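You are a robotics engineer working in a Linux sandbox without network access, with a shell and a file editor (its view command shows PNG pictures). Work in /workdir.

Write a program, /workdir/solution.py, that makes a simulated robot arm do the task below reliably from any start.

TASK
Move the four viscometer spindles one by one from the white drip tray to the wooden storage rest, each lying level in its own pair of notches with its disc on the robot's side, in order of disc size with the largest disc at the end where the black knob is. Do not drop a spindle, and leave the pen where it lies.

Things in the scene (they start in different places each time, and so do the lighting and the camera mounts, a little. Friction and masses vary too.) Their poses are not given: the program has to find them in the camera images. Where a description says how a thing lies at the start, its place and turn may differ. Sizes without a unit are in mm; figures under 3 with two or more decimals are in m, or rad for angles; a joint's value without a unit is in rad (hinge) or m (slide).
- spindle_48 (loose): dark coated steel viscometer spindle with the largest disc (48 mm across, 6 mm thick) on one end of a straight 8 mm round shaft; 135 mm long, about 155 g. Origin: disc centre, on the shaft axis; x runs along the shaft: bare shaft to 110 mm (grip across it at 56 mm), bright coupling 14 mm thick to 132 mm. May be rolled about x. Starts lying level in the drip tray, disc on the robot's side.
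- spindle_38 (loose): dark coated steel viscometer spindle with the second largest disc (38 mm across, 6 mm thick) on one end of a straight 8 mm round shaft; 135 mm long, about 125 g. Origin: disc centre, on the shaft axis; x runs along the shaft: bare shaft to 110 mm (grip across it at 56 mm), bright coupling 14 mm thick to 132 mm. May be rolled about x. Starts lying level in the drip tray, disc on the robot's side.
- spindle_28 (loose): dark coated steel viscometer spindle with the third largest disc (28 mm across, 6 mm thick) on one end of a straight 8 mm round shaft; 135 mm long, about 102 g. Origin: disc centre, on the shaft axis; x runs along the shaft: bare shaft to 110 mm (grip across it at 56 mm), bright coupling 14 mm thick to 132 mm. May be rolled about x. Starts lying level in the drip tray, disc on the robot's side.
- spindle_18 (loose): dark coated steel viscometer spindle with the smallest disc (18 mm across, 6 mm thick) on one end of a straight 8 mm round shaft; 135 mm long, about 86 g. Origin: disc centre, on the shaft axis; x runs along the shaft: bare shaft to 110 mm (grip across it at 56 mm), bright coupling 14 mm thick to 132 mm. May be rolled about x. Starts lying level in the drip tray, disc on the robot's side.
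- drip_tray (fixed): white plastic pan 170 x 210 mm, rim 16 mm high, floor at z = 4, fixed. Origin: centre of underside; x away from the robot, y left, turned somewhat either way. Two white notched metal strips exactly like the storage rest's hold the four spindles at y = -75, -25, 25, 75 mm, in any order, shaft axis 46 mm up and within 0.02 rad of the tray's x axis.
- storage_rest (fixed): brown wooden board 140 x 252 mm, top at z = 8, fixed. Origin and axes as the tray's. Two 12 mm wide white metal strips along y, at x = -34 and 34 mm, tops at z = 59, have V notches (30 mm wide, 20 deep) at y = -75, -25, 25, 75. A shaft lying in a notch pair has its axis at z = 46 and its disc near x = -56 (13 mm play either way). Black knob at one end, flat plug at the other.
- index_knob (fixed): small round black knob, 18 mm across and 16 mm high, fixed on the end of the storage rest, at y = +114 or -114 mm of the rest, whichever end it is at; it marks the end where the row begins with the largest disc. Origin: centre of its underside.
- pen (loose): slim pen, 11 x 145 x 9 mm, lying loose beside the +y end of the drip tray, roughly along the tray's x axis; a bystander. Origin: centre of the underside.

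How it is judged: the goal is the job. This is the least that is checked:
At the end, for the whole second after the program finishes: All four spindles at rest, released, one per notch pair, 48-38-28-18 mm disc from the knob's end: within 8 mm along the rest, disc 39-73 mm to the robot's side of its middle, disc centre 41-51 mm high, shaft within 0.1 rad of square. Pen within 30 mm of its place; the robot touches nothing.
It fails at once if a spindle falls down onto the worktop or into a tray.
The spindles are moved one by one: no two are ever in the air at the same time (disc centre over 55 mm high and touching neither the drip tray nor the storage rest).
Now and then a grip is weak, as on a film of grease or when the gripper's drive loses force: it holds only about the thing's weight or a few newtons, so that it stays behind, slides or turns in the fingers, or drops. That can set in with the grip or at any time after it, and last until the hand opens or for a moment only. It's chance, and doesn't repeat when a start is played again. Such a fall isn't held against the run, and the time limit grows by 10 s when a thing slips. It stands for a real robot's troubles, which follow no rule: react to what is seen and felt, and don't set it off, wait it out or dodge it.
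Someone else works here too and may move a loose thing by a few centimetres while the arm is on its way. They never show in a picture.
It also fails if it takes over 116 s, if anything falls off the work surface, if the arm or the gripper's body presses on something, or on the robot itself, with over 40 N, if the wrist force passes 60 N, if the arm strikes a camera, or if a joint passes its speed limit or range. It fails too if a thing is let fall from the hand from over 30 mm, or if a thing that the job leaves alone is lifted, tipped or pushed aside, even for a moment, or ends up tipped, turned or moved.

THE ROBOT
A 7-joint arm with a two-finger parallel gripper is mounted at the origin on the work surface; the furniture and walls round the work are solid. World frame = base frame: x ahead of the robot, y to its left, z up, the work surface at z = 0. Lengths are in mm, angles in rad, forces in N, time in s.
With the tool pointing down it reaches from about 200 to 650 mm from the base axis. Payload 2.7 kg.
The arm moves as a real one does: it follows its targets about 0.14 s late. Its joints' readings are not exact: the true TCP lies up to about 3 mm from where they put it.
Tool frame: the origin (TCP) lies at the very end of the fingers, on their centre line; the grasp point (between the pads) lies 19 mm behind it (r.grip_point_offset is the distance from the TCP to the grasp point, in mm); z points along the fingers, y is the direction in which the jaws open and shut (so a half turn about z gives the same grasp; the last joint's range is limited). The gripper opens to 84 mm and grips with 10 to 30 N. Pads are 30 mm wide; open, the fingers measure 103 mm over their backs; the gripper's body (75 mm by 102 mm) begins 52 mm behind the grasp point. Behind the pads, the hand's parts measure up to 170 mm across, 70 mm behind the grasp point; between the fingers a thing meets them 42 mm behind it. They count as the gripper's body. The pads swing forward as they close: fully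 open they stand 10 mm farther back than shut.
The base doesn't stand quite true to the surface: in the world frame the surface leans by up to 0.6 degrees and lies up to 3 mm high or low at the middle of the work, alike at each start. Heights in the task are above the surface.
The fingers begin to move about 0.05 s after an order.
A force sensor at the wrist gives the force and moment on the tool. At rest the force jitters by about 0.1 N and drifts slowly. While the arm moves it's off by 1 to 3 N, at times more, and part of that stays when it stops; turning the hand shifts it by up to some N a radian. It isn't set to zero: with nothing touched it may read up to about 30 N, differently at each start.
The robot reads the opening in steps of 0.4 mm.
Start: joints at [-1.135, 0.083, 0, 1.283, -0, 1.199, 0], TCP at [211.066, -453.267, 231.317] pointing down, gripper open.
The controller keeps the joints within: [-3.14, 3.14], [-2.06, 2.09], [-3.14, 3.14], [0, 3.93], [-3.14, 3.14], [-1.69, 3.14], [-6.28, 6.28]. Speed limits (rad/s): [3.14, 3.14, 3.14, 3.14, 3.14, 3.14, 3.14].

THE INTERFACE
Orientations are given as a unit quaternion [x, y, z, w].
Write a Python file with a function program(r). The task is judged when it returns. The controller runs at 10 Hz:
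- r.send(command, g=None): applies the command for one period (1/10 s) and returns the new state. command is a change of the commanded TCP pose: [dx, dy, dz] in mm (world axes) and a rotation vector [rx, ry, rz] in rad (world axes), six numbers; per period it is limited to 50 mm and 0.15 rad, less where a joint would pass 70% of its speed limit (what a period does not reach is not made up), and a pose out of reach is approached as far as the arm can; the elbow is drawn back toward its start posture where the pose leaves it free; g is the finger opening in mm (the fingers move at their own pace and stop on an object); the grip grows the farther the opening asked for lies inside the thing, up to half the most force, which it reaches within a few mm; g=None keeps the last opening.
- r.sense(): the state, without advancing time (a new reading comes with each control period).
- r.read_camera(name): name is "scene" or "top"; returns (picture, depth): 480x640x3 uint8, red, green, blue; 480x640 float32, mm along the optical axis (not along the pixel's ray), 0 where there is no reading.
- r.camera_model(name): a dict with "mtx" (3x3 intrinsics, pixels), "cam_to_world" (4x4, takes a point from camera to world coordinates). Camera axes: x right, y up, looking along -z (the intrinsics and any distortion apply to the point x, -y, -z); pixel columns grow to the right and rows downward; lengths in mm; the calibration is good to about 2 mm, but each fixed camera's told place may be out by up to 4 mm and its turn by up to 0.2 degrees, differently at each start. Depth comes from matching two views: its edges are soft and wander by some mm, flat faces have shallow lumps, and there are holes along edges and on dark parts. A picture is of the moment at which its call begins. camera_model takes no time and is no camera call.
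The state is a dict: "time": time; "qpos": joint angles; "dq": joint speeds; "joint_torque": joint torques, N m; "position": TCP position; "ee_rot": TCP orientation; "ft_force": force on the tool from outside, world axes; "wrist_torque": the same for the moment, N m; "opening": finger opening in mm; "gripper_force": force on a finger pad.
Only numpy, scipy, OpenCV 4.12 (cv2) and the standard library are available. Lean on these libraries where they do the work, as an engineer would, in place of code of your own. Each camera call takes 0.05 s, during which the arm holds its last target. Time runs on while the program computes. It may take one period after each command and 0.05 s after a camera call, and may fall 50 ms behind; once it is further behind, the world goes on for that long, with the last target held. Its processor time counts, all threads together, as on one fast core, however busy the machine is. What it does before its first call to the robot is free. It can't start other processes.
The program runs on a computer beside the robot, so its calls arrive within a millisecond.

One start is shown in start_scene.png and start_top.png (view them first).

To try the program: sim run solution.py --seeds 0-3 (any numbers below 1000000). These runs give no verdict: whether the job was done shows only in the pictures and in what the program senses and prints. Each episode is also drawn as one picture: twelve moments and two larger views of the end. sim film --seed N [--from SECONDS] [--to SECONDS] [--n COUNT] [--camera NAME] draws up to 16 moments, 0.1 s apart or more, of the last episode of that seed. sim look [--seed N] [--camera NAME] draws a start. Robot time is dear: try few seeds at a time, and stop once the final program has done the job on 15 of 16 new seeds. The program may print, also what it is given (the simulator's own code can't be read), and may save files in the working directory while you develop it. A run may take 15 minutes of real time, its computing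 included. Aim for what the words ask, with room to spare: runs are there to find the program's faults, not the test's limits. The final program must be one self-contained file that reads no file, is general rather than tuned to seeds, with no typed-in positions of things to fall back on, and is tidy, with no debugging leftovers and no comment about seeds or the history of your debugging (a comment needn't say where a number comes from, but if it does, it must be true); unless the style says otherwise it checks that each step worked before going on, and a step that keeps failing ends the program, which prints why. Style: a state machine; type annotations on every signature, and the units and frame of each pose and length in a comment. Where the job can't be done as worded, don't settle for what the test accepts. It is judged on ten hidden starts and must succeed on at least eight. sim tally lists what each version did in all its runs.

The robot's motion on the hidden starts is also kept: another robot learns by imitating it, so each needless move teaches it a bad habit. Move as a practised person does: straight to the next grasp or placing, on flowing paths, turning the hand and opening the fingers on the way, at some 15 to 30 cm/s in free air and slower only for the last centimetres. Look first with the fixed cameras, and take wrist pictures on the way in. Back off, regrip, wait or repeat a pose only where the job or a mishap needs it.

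View /workdir/start_scene.png

View /workdir/start_top.png

```bash
cd /workdir; ls -la; sim --help; sim run --help; sim look --help; nproc; python3 -c "import cv2,scipy,numpy;print(cv2.__version__,scipy.__version__,numpy.__version__)"; python3 -c "import matplotlib"
```

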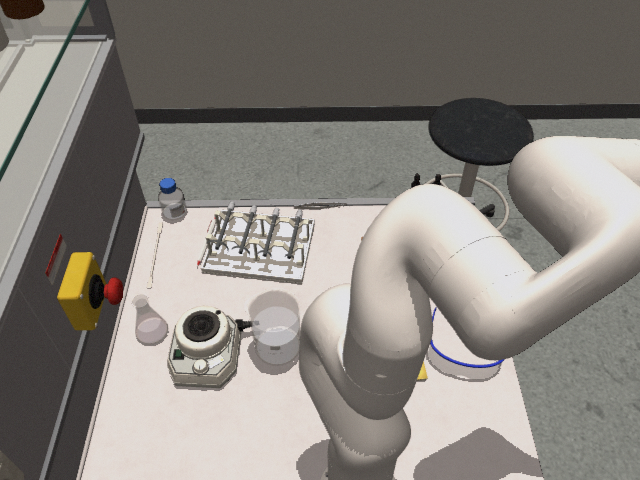

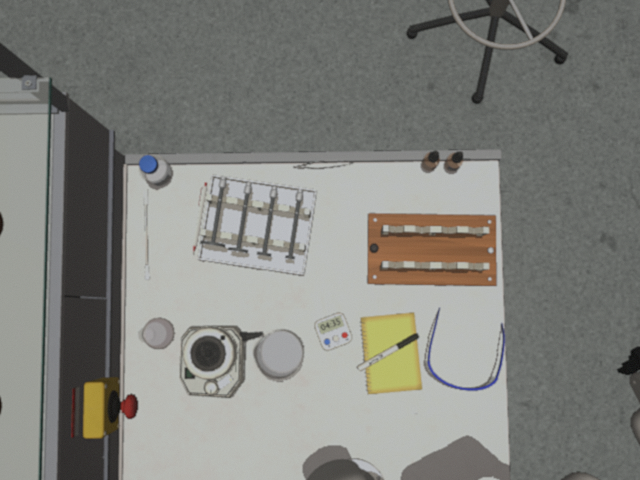

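```text
total 872
drwxr-xr-x  3 agent agent   4096 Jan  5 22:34 .
drwxr-xr-x 23 root  root    4096 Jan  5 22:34 ..
drwxr-xr-x  2 agent agent   4096 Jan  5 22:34 pics
-rw-r--r--  1 agent agent 470302 Jan  1  1970 start_scene.png
-rw-r--r--  1 agent agent 407377 Jan  1  1970 start_top.png
usage: sim [-h] {run,look,film,tally} ...

positional arguments:
  {run,look,film,tally}

options:
  -h, --help            show this help message and exit
usage: sim run [-h] [--seeds SEEDS] [--film] program

positional arguments:
  program

options:
  -h, --help     show this help message and exit
  --seeds SEEDS
  --film
usage: sim look [-h] [--seed SEED] [--camera CAMERA]

options:
  -h, --help       show this help message and exit
  --seed SEED
  --camera CAMERA
4
4.12.0 1.16.1 2.3.5
Traceback (most recent call last):
  File "<string>", line 1, in <module>
    import matplotlib
ModuleNotFoundError: No module named 'matplotlib'
```

```bash
cd /workdir; mkdir -p data; cat > cap.py <<'E'
import numpy as np, pickle, time, os
def program(r):
    d={'s':r.sense(),'gpo':r.grip_point_offset}
    for c in ('top','scene'):
        d[c]=[r.read_camera(c) for _ in range(4 if c=='top' else 2)]
        d[c+'_m']=r.camera_model(c)
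    n='data/cap_%d.pkl'%time.time_ns()
    pickle.dump(d,open(n,'wb'))
    print(n,d['s'],d['top_m'],d['scene_m'],[a for a in dir(r) if a[0]!='_'])
E
time sim run cap.py --seeds 0-5; ls data pics
```

```text
seed 0: ran (1.6 s)
  peaks (forces smoothed over 0.04 s; joint_speed as a share of its limit): {'wrist_N': 0.02, 'joint_speed': 0.0}
  printed:
    data/cap_1799188521974751966.pkl {'time': 0.0, 'qpos': array([-1.13500530e+00,  8.33979313e-02,  1.02113635e-05,  1.28280243e+00,
           -1.28389943e-07,  1.19938544e+00,  9.95616265e-06]), 'dq': array([-0.00332516, -0.00048505, -0.00269155,  0.00067685,  0.00164148,
            0.00467506,  0.00051609]), 'joint_torque': array([ 9.33062182e-03, -2.13291946e+01, -2.36591161e-02,  1.57896189e+01,
            7.56651501e-02, -1.53972400e+00,  1.64520920e-02]), 'position': array([ 211.07059593, -453.270716  ,  231.32046787]), 'ee_rot': array([ 8.43246070e-01, -5.37527735e-01,  8.23263376e-06,  4.81435103e-06]), 'ft_force': array([  4.39138132,   8.54383388, -14.31752993]), 'wrist_torque': array([ 0.26514081, -0.01590002,  0.06927072]), 'gripper_force': 0.0, 'opening': 84.18} {'mtx': array([[711.13448512,   0.        , 322.93077005],
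           [  0.        , 711.13448512, 240.82516803],
           [  0.        ,   0.        ,   1.        ]]), 'cam_to_world': array([[ 4.07048475e-03,  9.95363211e-01, -9.61015572e-02,
             3.52545871e+02],
           [-9.99924918e-01,  5.16214031e-03,  1.11135080e-02,
             7.49230788e+01],
           [ 1.15580667e-02,  9.60491044e-02,  9.95309490e-01,
             1.36531407e+03],
           [ 0.00000000e+00,  0.00000000e+00,  0.00000000e+00,
             1.00000000e+00]])} {'mtx': array([[598.13602263,   0.        , 324.63710794],
           [  0.        , 598.13602263, 243.59584356],
           [  0.        ,   0.        ,   1.        ]]), 'cam_to_world': array([[-3.09142960e-02,  7.43318387e-01, -6.68223078e-01,
            -3.40728236e+02],
           [-9.99455265e-01, -3.07161975e-02,  1.20701332e-02,
             4.34411884e+01],
           [-1.15533200e-02,  6.68232213e-01,  7.43863045e-01,
             9.34171812e+02],
           [ 0.00000000e+00,  0.00000000e+00,  0.00000000e+00,
             1.00000000e+00]])} ['IKError', 'camera_model', 'grip_point_offset', 'read_camera', 'send', 'sense']
seed 1: ran (1.6 s)
  peaks (forces smoothed over 0.04 s; joint_speed as a share of its limit): {'wrist_N': 0.02, 'joint_speed': 0.0}
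  printed:
    data/cap_1799188521890382636.pkl {'time': 0.0, 'qpos': array([-1.13499891e+00,  8.34037918e-02,  1.29334328e-06,  1.28279606e+00,
            1.67804290e-06,  1.19940235e+00, -2.68348965e-06]), 'dq': array([-0.00284691,  0.00072954,  0.00354814,  0.00350615,  0.00205201,
            0.00219257,  0.00145307]), 'joint_torque': array([ 1.17525288e-02, -2.13111733e+01, -1.49956260e-02,  1.58110712e+01,
            9.17182846e-02, -1.53280256e+00,  1.61699271e-02]), 'position': array([ 211.06691747, -453.26486794,  231.31355785]), 'ee_rot': array([ 8.43248621e-01, -5.37523733e-01, -3.80083240e-06, -3.41386788e-06]), 'ft_force': array([ 1.30094014, -8.0712215 , -3.68997577]), 'wrist_torque': array([ 0.02377668, -0.00840877,  0.00483013]), 'gripper_force': 0.0, 'opening': 84.18} {'mtx': array([[711.13448512,   0.        , 322.93077005],
           [  0.        , 711.13448512, 240.82516803],
           [  0.        ,   0.        ,   1.        ]]), 'cam_to_world': array([[-1.93898765e-02,  9.97260304e-01, -7.13857086e-02,
             3.54805194e+02],
           [-9.99681363e-01, -1.81837044e-02,  1.75078688e-02,
             6.34501069e+01],
           [ 1.61618459e-02,  7.17024379e-02,  9.97295119e-01,
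             1.36253662e+03],
           [ 0.00000000e+00,  0.00000000e+00,  0.00000000e+00,
             1.00000000e+00]])} {'mtx': array([[598.13602263,   0.        , 324.63710794],
           [  0.        , 598.13602263, 243.59584356],
           [  0.        ,   0.        ,   1.        ]]), 'cam_to_world': array([[ 2.74714233e-03,  7.36448351e-01, -6.76488196e-01,
            -3.25437579e+02],
           [-9.99980001e-01,  5.87682037e-03,  2.33690298e-03,
             6.12855464e+01],
           [ 5.69660796e-03,  6.76468247e-01,  7.36449767e-01,
             9.38635619e+02],
           [ 0.00000000e+00,  0.00000000e+00,  0.00000000e+00,
             1.00000000e+00]])} ['IKError', 'camera_model', 'grip_point_offset', 'read_camera', 'send', 'sense']
seed 2: ran (1.6 s)
  peaks (forces smoothed over 0.04 s; joint_speed as a share of its limit): {'wrist_N': 0.02, 'joint_speed': 0.0}
  printed:
    data/cap_1799188521926791562.pkl {'time': 0.0, 'qpos': array([-1.13499030e+00,  8.34040107e-02,  5.40617533e-06,  1.28280183e+00,
           -5.27927070e-06,  1.19940748e+00,  1.57821570e-06]), 'dq': array([ 0.00198406,  0.00203442,  0.00197696, -0.00170744,  0.00164828,
            0.00052381,  0.00044211]), 'joint_torque': array([ 9.00551088e-03, -2.13277148e+01, -4.19298657e-02,  1.57894223e+01,
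            8.06022742e-02, -1.53850092e+00, -3.04078004e-03]), 'position': array([ 211.07146437, -453.26326451,  231.31550035]), 'ee_rot': array([ 8.43251569e-01, -5.37519108e-01, -5.27415396e-06, -7.12090089e-07]), 'ft_force': array([ -0.32740602,  -3.13636762, -12.26725984]), 'wrist_torque': array([ 0.08933034, -0.17363797,  0.04026103]), 'gripper_force': 0.0, 'opening': 84.18} {'mtx': array([[711.13448512,   0.        , 322.93077005],
           [  0.        , 711.13448512, 240.82516803],
           [  0.        ,   0.        ,   1.        ]]), 'cam_to_world': array([[-2.90425872e-02,  9.95325604e-01, -9.21057499e-02,
             3.39234237e+02],
           [-9.99567591e-01, -2.84946795e-02,  7.25844806e-03,
             5.71394063e+01],
           [ 4.59999538e-03,  9.22767266e-02,  9.95722776e-01,
             1.38918109e+03],
           [ 0.00000000e+00,  0.00000000e+00,  0.00000000e+00,
             1.00000000e+00]])} {'mtx': array([[598.13602263,   0.        , 324.63710794],
           [  0.        , 598.13602263, 243.59584356],
           [  0.        ,   0.        ,   1.        ]]), 'cam_to_world': array([[-2.87726789e-03,  7.42250237e-01, -6.70116636e-01,
            -3.44787872e+02],
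           [-9.99940851e-01,  4.89326917e-03,  9.71342532e-03,
             4.16319632e+01],
           [ 1.04888533e-02,  6.70104948e-01,  7.42192255e-01,
             9.44751293e+02],
           [ 0.00000000e+00,  0.00000000e+00,  0.00000000e+00,
             1.00000000e+00]])} ['IKError', 'camera_model', 'grip_point_offset', 'read_camera', 'send', 'sense']
seed 3: ran (1.6 s)
  peaks (forces smoothed over 0.04 s; joint_speed as a share of its limit): {'wrist_N': 0.02, 'joint_speed': 0.0}
  printed:
    data/cap_1799188521957336594.pkl {'time': 0.0, 'qpos': array([-1.13499650e+00,  8.34028600e-02, -9.80843639e-07,  1.28280110e+00,
            1.02846720e-05,  1.19939898e+00,  3.59465625e-06]), 'dq': array([ 2.76909124e-04,  2.67989158e-03, -6.28394616e-04, -9.45966925e-04,
            6.37946662e-05, -2.27985967e-03,  1.56136203e-05]), 'joint_torque': array([ 2.73018154e-02, -2.13200191e+01, -3.25211499e-02,  1.57729643e+01,
            8.01337535e-02, -1.52804091e+00,  1.99310470e-02]), 'position': array([ 211.06981877, -453.26635983,  231.31641403]), 'ee_rot': array([ 8.43246131e-01, -5.37527639e-01,  2.24306996e-06, -4.20419050e-06]), 'ft_force': array([ 4.01028003, -0.05699688,  0.29467752]), 'wrist_torque': array([-0.00621152, -0.05623985,  0.02538954]), 'gripper_force': 0.0, 'opening': 84.18} {'mtx': array([[711.13448512,   0.        , 322.93077005],
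           [  0.        , 711.13448512, 240.82516803],
           [  0.        ,   0.        ,   1.        ]]), 'cam_to_world': array([[-1.25694332e-02,  9.96786218e-01, -7.91153849e-02,
             3.54732847e+02],
           [-9.99908605e-01, -1.21358906e-02,  5.95833465e-03,
             5.65440157e+01],
           [ 4.97905020e-03,  7.91830470e-02,  9.96847658e-01,
             1.38457755e+03],
           [ 0.00000000e+00,  0.00000000e+00,  0.00000000e+00,
             1.00000000e+00]])} {'mtx': array([[598.13602263,   0.        , 324.63710794],
           [  0.        , 598.13602263, 243.59584356],
           [  0.        ,   0.        ,   1.        ]]), 'cam_to_world': array([[ 3.46653976e-02,  7.40106105e-01, -6.71596057e-01,
            -3.35899380e+02],
           [-9.99016631e-01,  4.42482809e-02, -2.80359871e-03,
             5.28958317e+01],
           [ 2.76420105e-02,  6.71032818e-01,  7.40912192e-01,
             9.48791788e+02],
           [ 0.00000000e+00,  0.00000000e+00,  0.00000000e+00,
             1.00000000e+00]])} ['IKError', 'camera_model', 'grip_point_offset', 'read_camera', 'send', 'sense']
seed 4: ran (1.6 s)
  peaks (forces smoothed over 0.04 s; joint_speed as a share of its limit): {'wrist_N': 0.02, 'joint_speed': 0.0}
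  printed:
    data/cap_1799188527487879510.pkl {'time': 0.0, 'qpos': array([-1.13499740e+00,  8.34040610e-02,  3.60041246e-06,  1.28280623e+00,
            3.01198092e-06,  1.19939855e+00, -1.02822711e-05]), 'dq': array([-1.00026021e-03, -5.82898137e-04, -1.48443483e-03,  1.44817197e-03,
            1.31812714e-03, -9.45050941e-04,  7.13394224e-06]), 'joint_torque': array([ 1.54727630e-02, -2.13422995e+01, -3.91067133e-02,  1.57927272e+01,
            7.19356462e-02, -1.51477626e+00, -7.40643475e-03]), 'position': array([ 211.07074061, -453.2678423 ,  231.31801703]), 'ee_rot': array([ 8.43251556e-01, -5.37519129e-01,  2.36362377e-06, -3.35338067e-07]), 'ft_force': array([-9.93433184, -0.79370689, -3.02635792]), 'wrist_torque': array([-0.02909811,  0.26257631,  0.07801433]), 'gripper_force': 0.0, 'opening': 84.18} {'mtx': array([[711.13448512,   0.        , 322.93077005],
           [  0.        , 711.13448512, 240.82516803],
           [  0.        ,   0.        ,   1.        ]]), 'cam_to_world': array([[-3.15884174e-02,  9.94676985e-01, -9.80809225e-02,
             3.56593594e+02],
           [-9.99381755e-01, -2.99166891e-02,  1.84688907e-02,
             6.19228778e+01],
           [ 1.54363240e-02,  9.86036875e-02,  9.95007052e-01,
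             1.36002913e+03],
           [ 0.00000000e+00,  0.00000000e+00,  0.00000000e+00,
             1.00000000e+00]])} {'mtx': array([[598.13602263,   0.        , 324.63710794],
           [  0.        , 598.13602263, 243.59584356],
           [  0.        ,   0.        ,   1.        ]]), 'cam_to_world': array([[-1.32497809e-02,  7.49159657e-01, -6.62256938e-01,
            -3.29230177e+02],
           [-9.99817207e-01, -7.96051925e-04,  1.91028409e-02,
             6.44055226e+01],
           [ 1.37838869e-02,  6.62388991e-01,  7.49033263e-01,
             9.58459222e+02],
           [ 0.00000000e+00,  0.00000000e+00,  0.00000000e+00,
             1.00000000e+00]])} ['IKError', 'camera_model', 'grip_point_offset', 'read_camera', 'send', 'sense']
seed 5: ran (1.6 s)
  peaks (forces smoothed over 0.04 s; joint_speed as a share of its limit): {'wrist_N': 0.02, 'joint_speed': 0.0}
  printed:
    data/cap_1799188527395475904.pkl {'time': 0.0, 'qpos': array([-1.13499602e+00,  8.33972804e-02,  1.93764431e-06,  1.28279135e+00,
            4.22676180e-06,  1.19939051e+00, -1.22190924e-05]), 'dq': array([-0.0016588 , -0.00202963,  0.00101154,  0.00062587,  0.00150539,
           -0.00441476, -0.00188905]), 'joint_torque': array([  0.0229894 , -21.34667661,  -0.02258992,  15.76466923,
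             0.06868366,  -1.54297647,   0.02380631]), 'position': array([ 211.06984986, -453.2656215 ,  231.31571993]), 'ee_rot': array([ 8.43251883e-01, -5.37518615e-01,  2.60376046e-06, -7.71301272e-07]), 'ft_force': array([  1.99820406, -10.06493729,  -1.95242073]), 'wrist_torque': array([-0.68748447, -0.08034487, -0.26951551]), 'gripper_force': 0.0, 'opening': 84.18} {'mtx': array([[711.13448512,   0.        , 322.93077005],
           [  0.        , 711.13448512, 240.82516803],
           [  0.        ,   0.        ,   1.        ]]), 'cam_to_world': array([[-1.85062891e-02,  9.94448289e-01, -1.03586286e-01,
             3.30285600e+02],
           [-9.99761707e-01, -1.72057472e-02,  1.34347248e-02,
             6.27535951e+01],
           [ 1.15778597e-02,  1.03810229e-01,  9.94529733e-01,
             1.38935473e+03],
           [ 0.00000000e+00,  0.00000000e+00,  0.00000000e+00,
             1.00000000e+00]])} {'mtx': array([[598.13602263,   0.        , 324.63710794],
           [  0.        , 598.13602263, 243.59584356],
           [  0.        ,   0.        ,   1.        ]]), 'cam_to_world': array([[-1.44753867e-02,  7.21724807e-01, -6.92028732e-01,
            -3.34786541e+02],
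           [-9.99894998e-01, -9.98079468e-03,  1.05060373e-02,
             6.98558517e+01],
           [ 6.75471043e-04,  6.92108146e-01,  7.21793501e-01,
             9.36035721e+02],
           [ 0.00000000e+00,  0.00000000e+00,  0.00000000e+00,
             1.00000000e+00]])} ['IKError', 'camera_model', 'grip_point_offset', 'read_camera', 'send', 'sense']
6 run
data:
cap_1799188521890382636.pkl
cap_1799188521926791562.pkl
cap_1799188521957336594.pkl
cap_1799188521974751966.pkl
cap_1799188527395475904.pkl
cap_1799188527487879510.pkl

pics:

real	0m13.038s
user	0m0.020s
sys	0m0.008s
```

```bash
cd /workdir/data; mv cap_1799188521974751966.pkl c0.pkl; mv cap_1799188521890382636.pkl c1.pkl; mv cap_1799188521926791562.pkl c2.pkl; mv cap_1799188521957336594.pkl c3.pkl; mv cap_1799188527487879510.pkl c4.pkl; mv cap_1799188527395475904.pkl c5.pkl; cd ..
cat > v1.py <<'E'
import pickle,cv2,numpy as np
D=[pickle.load(open(f'data/c{i}.pkl','rb')) for i in range(6)]
def grid(L,n): return np.vstack([np.hstack(L[i:i+n]) for i in range(0,len(L),n)])
cv2.imwrite('pics/tops.png',grid([cv2.resize(d['top'][0][0][120:440,90:550,::-1],None,fx=1.6,fy=1.6,interpolation=cv2.INTER_CUBIC) for d in D],2))
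cv2.imwrite('pics/scenes.png',grid([d['scene'][0][0][:,:,::-1] for d in D],3))
def cloud(dep,m):
    K=m['mtx'];T=m['cam_to_world'];v,u=np.mgrid[:480,:640]
    P=np.stack([(u-K[0,2])/K[0,0]*dep,-(v-K[1,2])/K[1,1]*dep,-dep],-1)
    return P@T[:3,:3].T+T[:3,3]
d=D[0]
L=[cv2.resize(d['top'][0][0][150:310,170:520,::-1],None,fx=4,fy=4,interpolation=cv2.INTER_CUBIC)]
for k in (0,1):
    dep=d['top'][k][1];z=cloud(dep,d['top_m'])[...,2]
    c=cv2.applyColorMap(np.clip((z+10)*3,0,255).astype('u1'),cv2.COLORMAP_TURBO);c[dep==0]=0
    L.append(cv2.resize(c[150:310,170:520],None,fx=4,fy=4,interpolation=cv2.INTER_NEAREST))
cv2.imwrite('pics/z.png',np.vstack(L))
print(np.std(d['top'][0][0].astype(float)-d['top'][1][0]))
E
python3 v1.py
```

View /workdir/pics/tops.png

View /workdir/pics/z.png

View /workdir/pics/scenes.png

```text
1.6322454580484291
```

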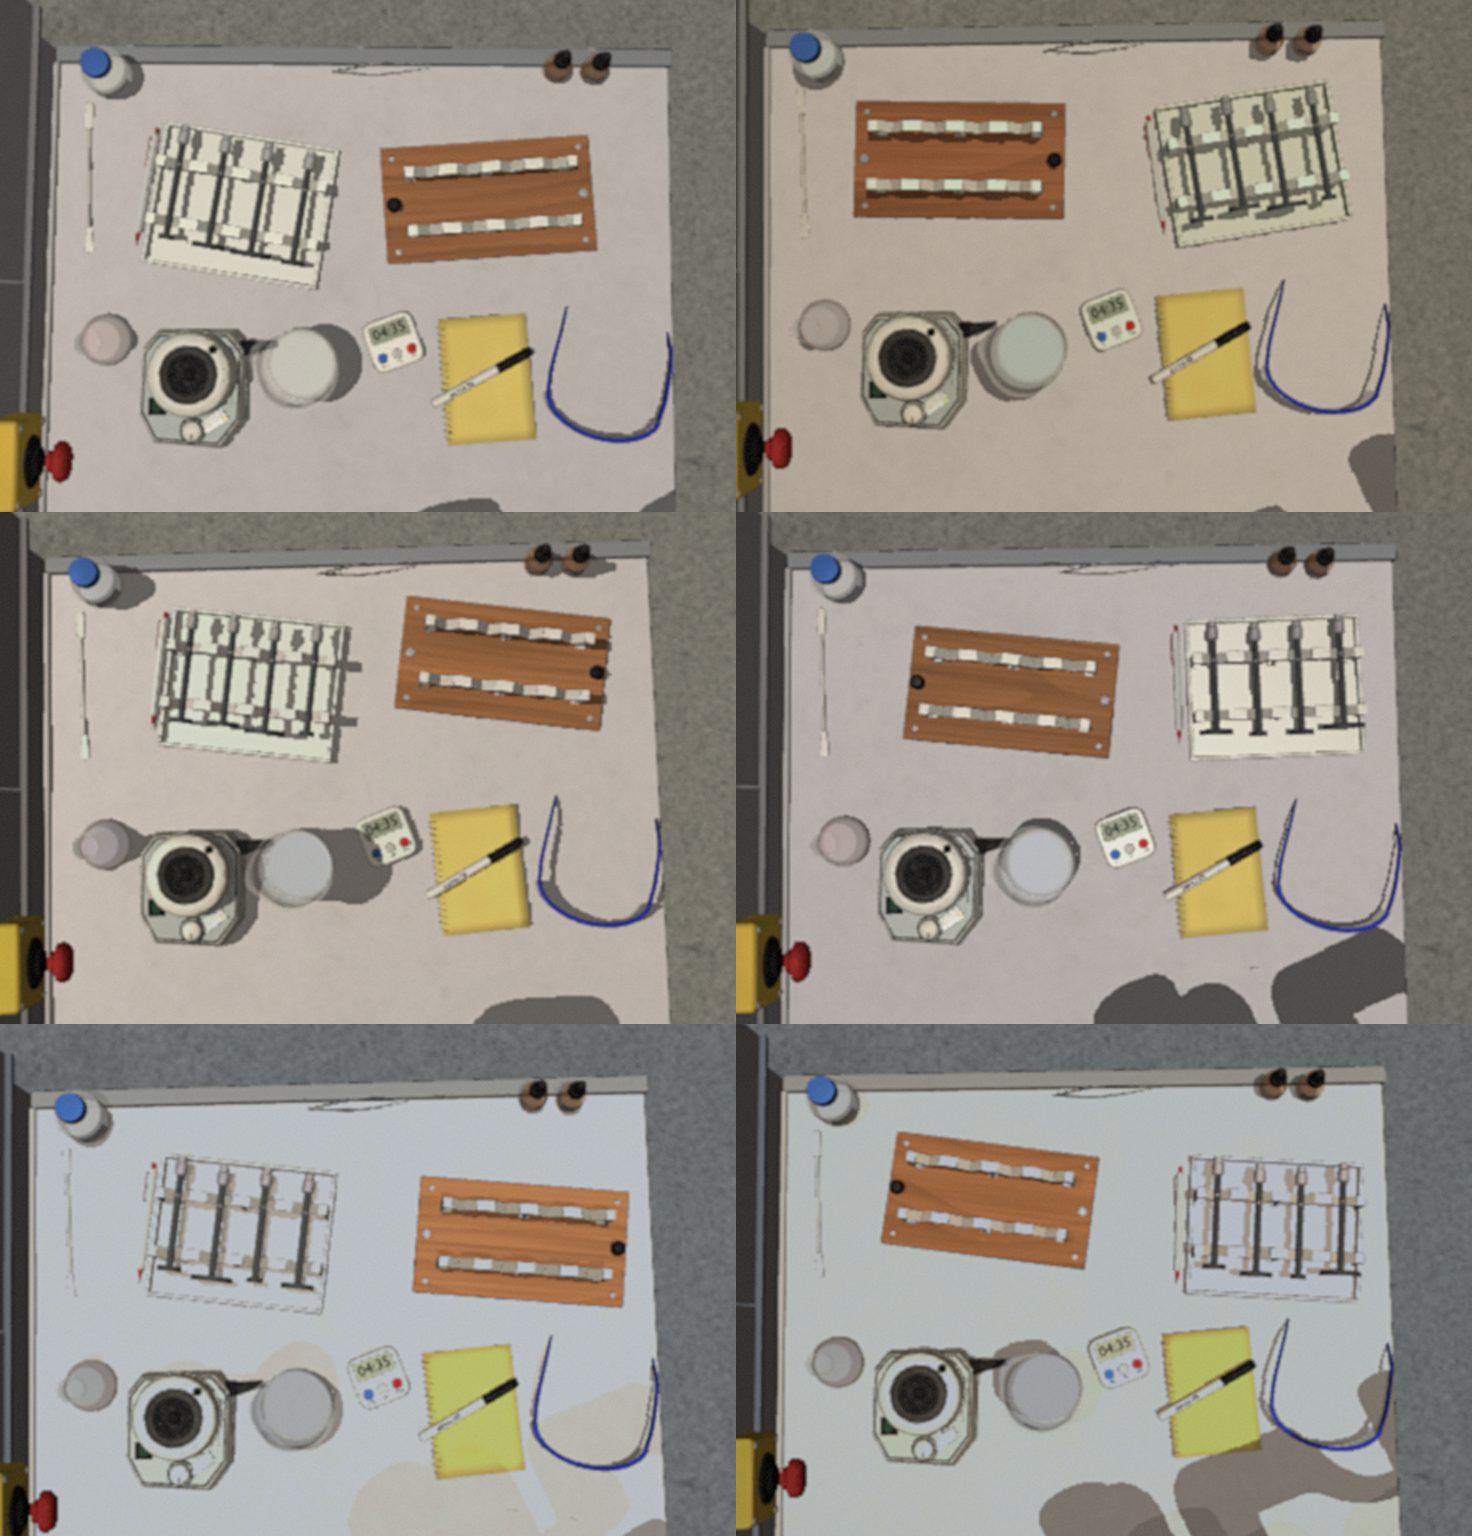

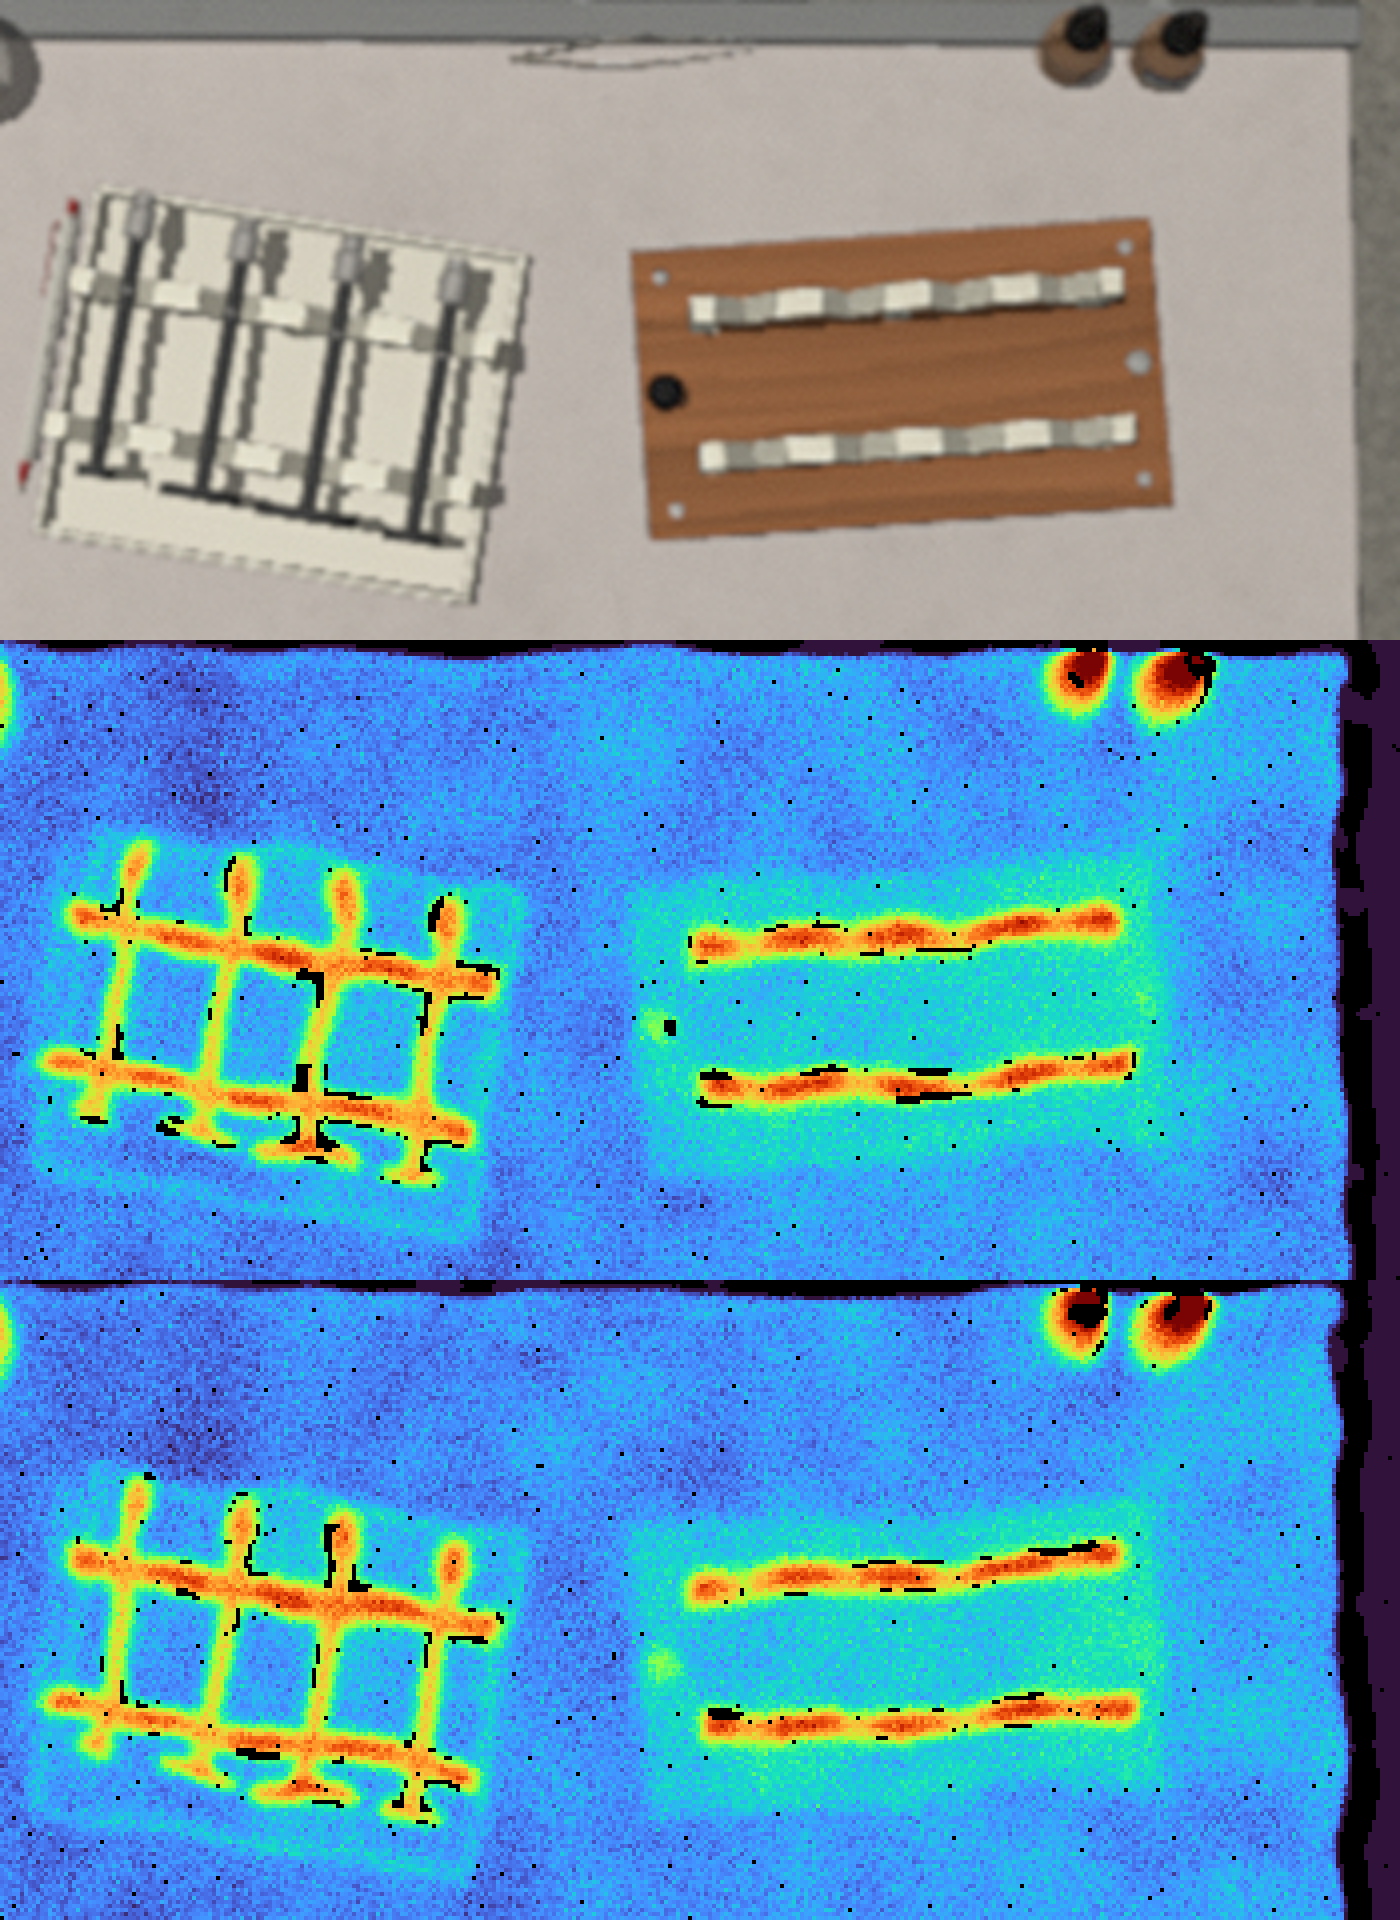

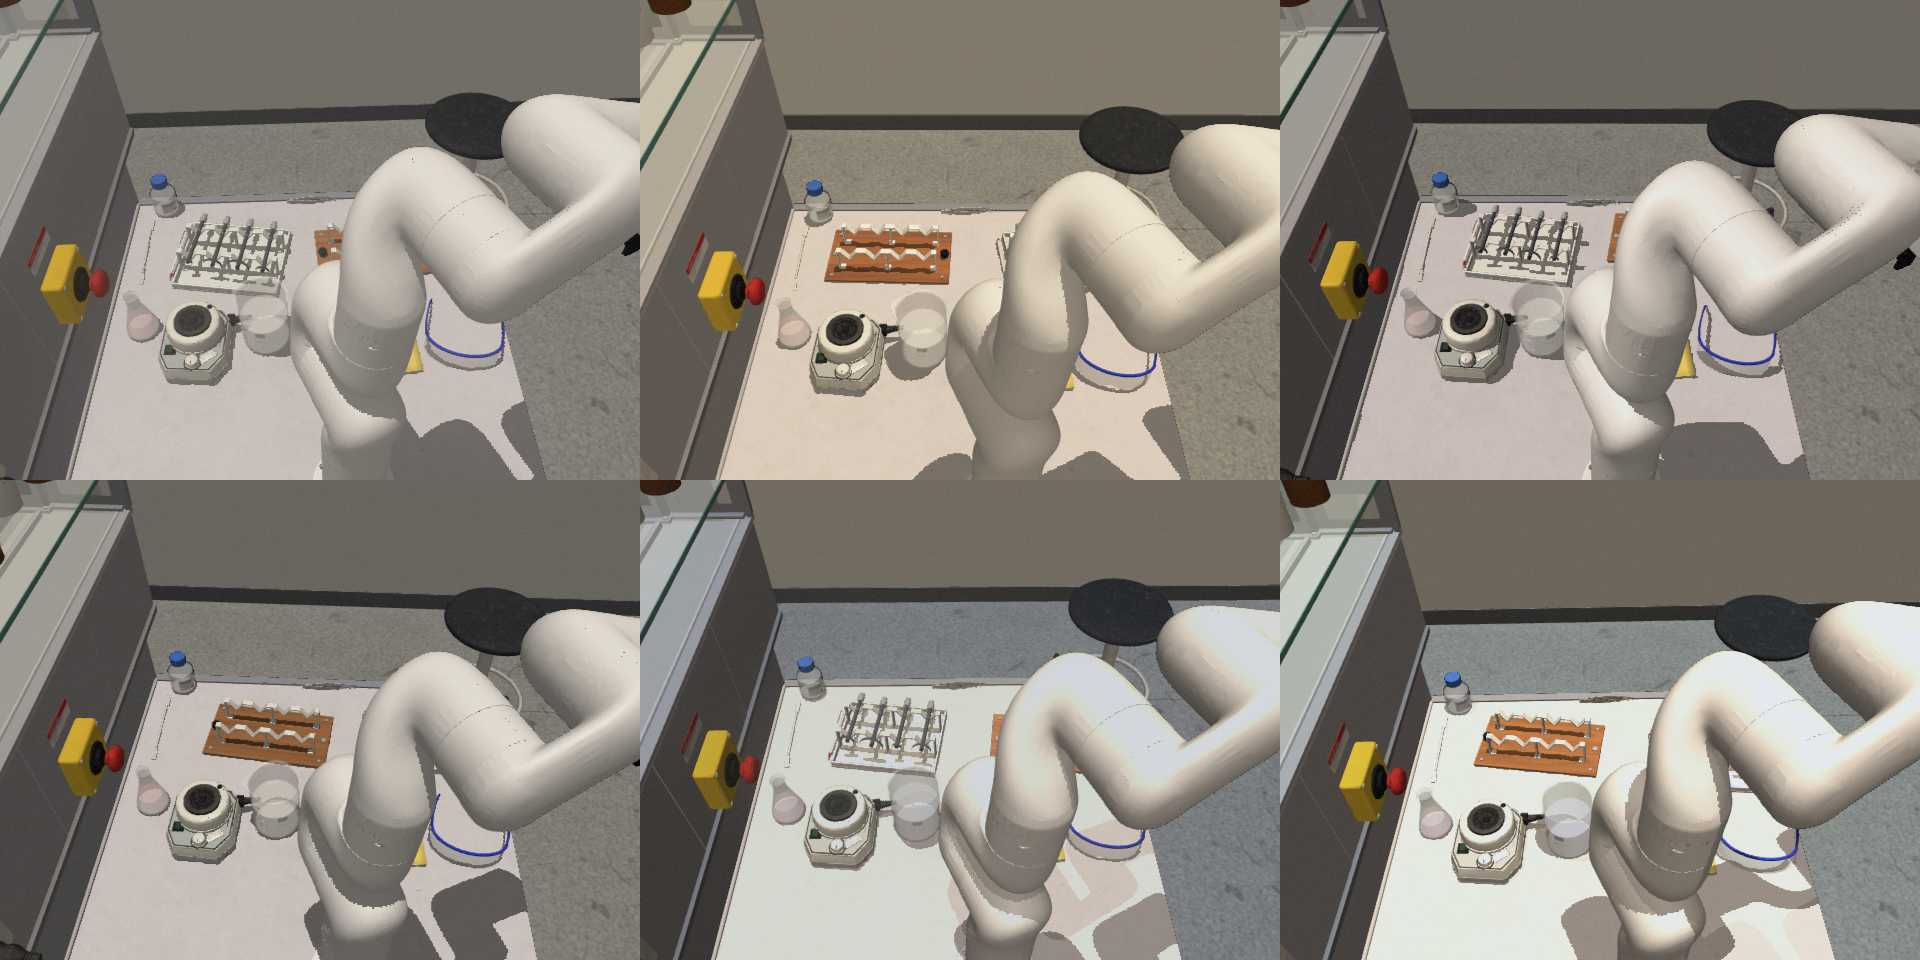

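```bash
cd /workdir; cat > u.py <<'E'
import pickle,cv2,numpy as np
def grid(L,n):
    L=list(L)
    while len(L)%n: L.append(L[0]*0)
    return np.vstack([np.hstack(L[i:i+n]) for i in range(0,len(L),n)])
def cloud(dep,m):
    K=m['mtx'];T=m['cam_to_world'];v,u=np.mgrid[:480,:640]
    P=np.stack([(u-K[0,2])/K[0,0]*dep,-(v-K[1,2])/K[1,1]*dep,-dep],-1)
    return P@T[:3,:3].T+T[:3,3]
E
cat > v2.py <<'E'
from u import *
np.set_printoptions(linewidth=200,precision=4,suppress=True)
D=[pickle.load(open(f'data/c{i}.pkl','rb')) for i in range(6)]
C=[(240,248),(412,222),(247,228),(425,230),(240,250),(427,247)]
L=[]
for d,(u,v) in zip(D,C):
    im=np.mean([f[0] for f in d['top']],0).astype('u1')
    L.append(cv2.resize(im[v-55:v+55,u-65:u+65,::-1],None,fx=6,fy=6,interpolation=cv2.INTER_NEAREST))
    for c in('top','scene'):
        dep=np.median([f[1] for f in d[c]],0);P=cloud(dep,d[c+'_m'])
        m=(abs(P[...,2])<12)&(P[...,0]>100)&(P[...,0]<620)&(P[...,1]>-250)&(P[...,1]<430)
        Q=P[m];A=np.c_[Q[:,0]-480,Q[:,1]-50,np.ones(len(Q))];k=np.ones(len(Q),bool)
        for _ in range(5):
            w=np.linalg.lstsq(A[k],Q[k,2],rcond=None)[0];e=Q[:,2]-A@w;k=abs(e)<2*e[k].std()+.5
        print(c,w,e[k].std())
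cv2.imwrite('pics/a.png',grid(L,2))
d=D[0];dep=np.median([f[1] for f in d['top']],0);P=cloud(dep,d['top_m']);z=P[...,2]
c=cv2.applyColorMap(np.clip((z+10)*1.2,0,255).astype('u1'),cv2.COLORMAP_TURBO)
c=cv2.resize(c,None,fx=2,fy=2)
for u,v in[(150,160),(440,158),(157,332),(205,352),(278,350),(335,332),(395,357),(470,393),(90,250),(110,200),(300,153),(505,250),(128,250)]:
    cv2.putText(c,str(P[v,u].round().astype(int)),(2*u-40,2*v),0,.45,(255,255,255))
cv2.imwrite('pics/b.png',c)
print(D[0]['top'][0][0][262:290,186:290:2,1])
E
python3 v2.py
```

View /workdir/pics/a.png

View /workdir/pics/b.png

```text
top [ 0.0033 -0.0091  5.9395] 2.011067781479309
scene [ 0.0021 -0.0063  1.8384] 1.791163265639081
top [ 0.0069 -0.0089 -2.7287] 2.413736686825702
scene [ 0.0064 -0.007  -0.4815] 1.7155937346950407
top [ 0.0052 -0.0095  5.1632] 2.247008935648888
scene [ 0.0084 -0.006  -2.2822] 1.8040042697482674
top [ 0.0043 -0.0137  1.9929] 2.3204359068428095
scene [ 0.0085 -0.0126  0.8094] 1.724005322946054
top [ 0.0024 -0.0057 -7.8169] 2.4852161361461342
scene [ 0.0012 -0.0103 -1.9932] 1.7052402928042407
top [ 0.0055 -0.012   1.536 ] 2.378385474441898
scene [ 0.0044 -0.0114  0.7711] 1.5861487513810746
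[[175 215 215 ... 117 206 211]
 [176 214 218 ... 127 208 210]
 [175 213 206 ... 156 210 210]
 ...
 [181 179 180 ... 181 197 198]
 [181 181 181 ... 209 202 189]
 [180 179 180 ... 210 200 170]]
```

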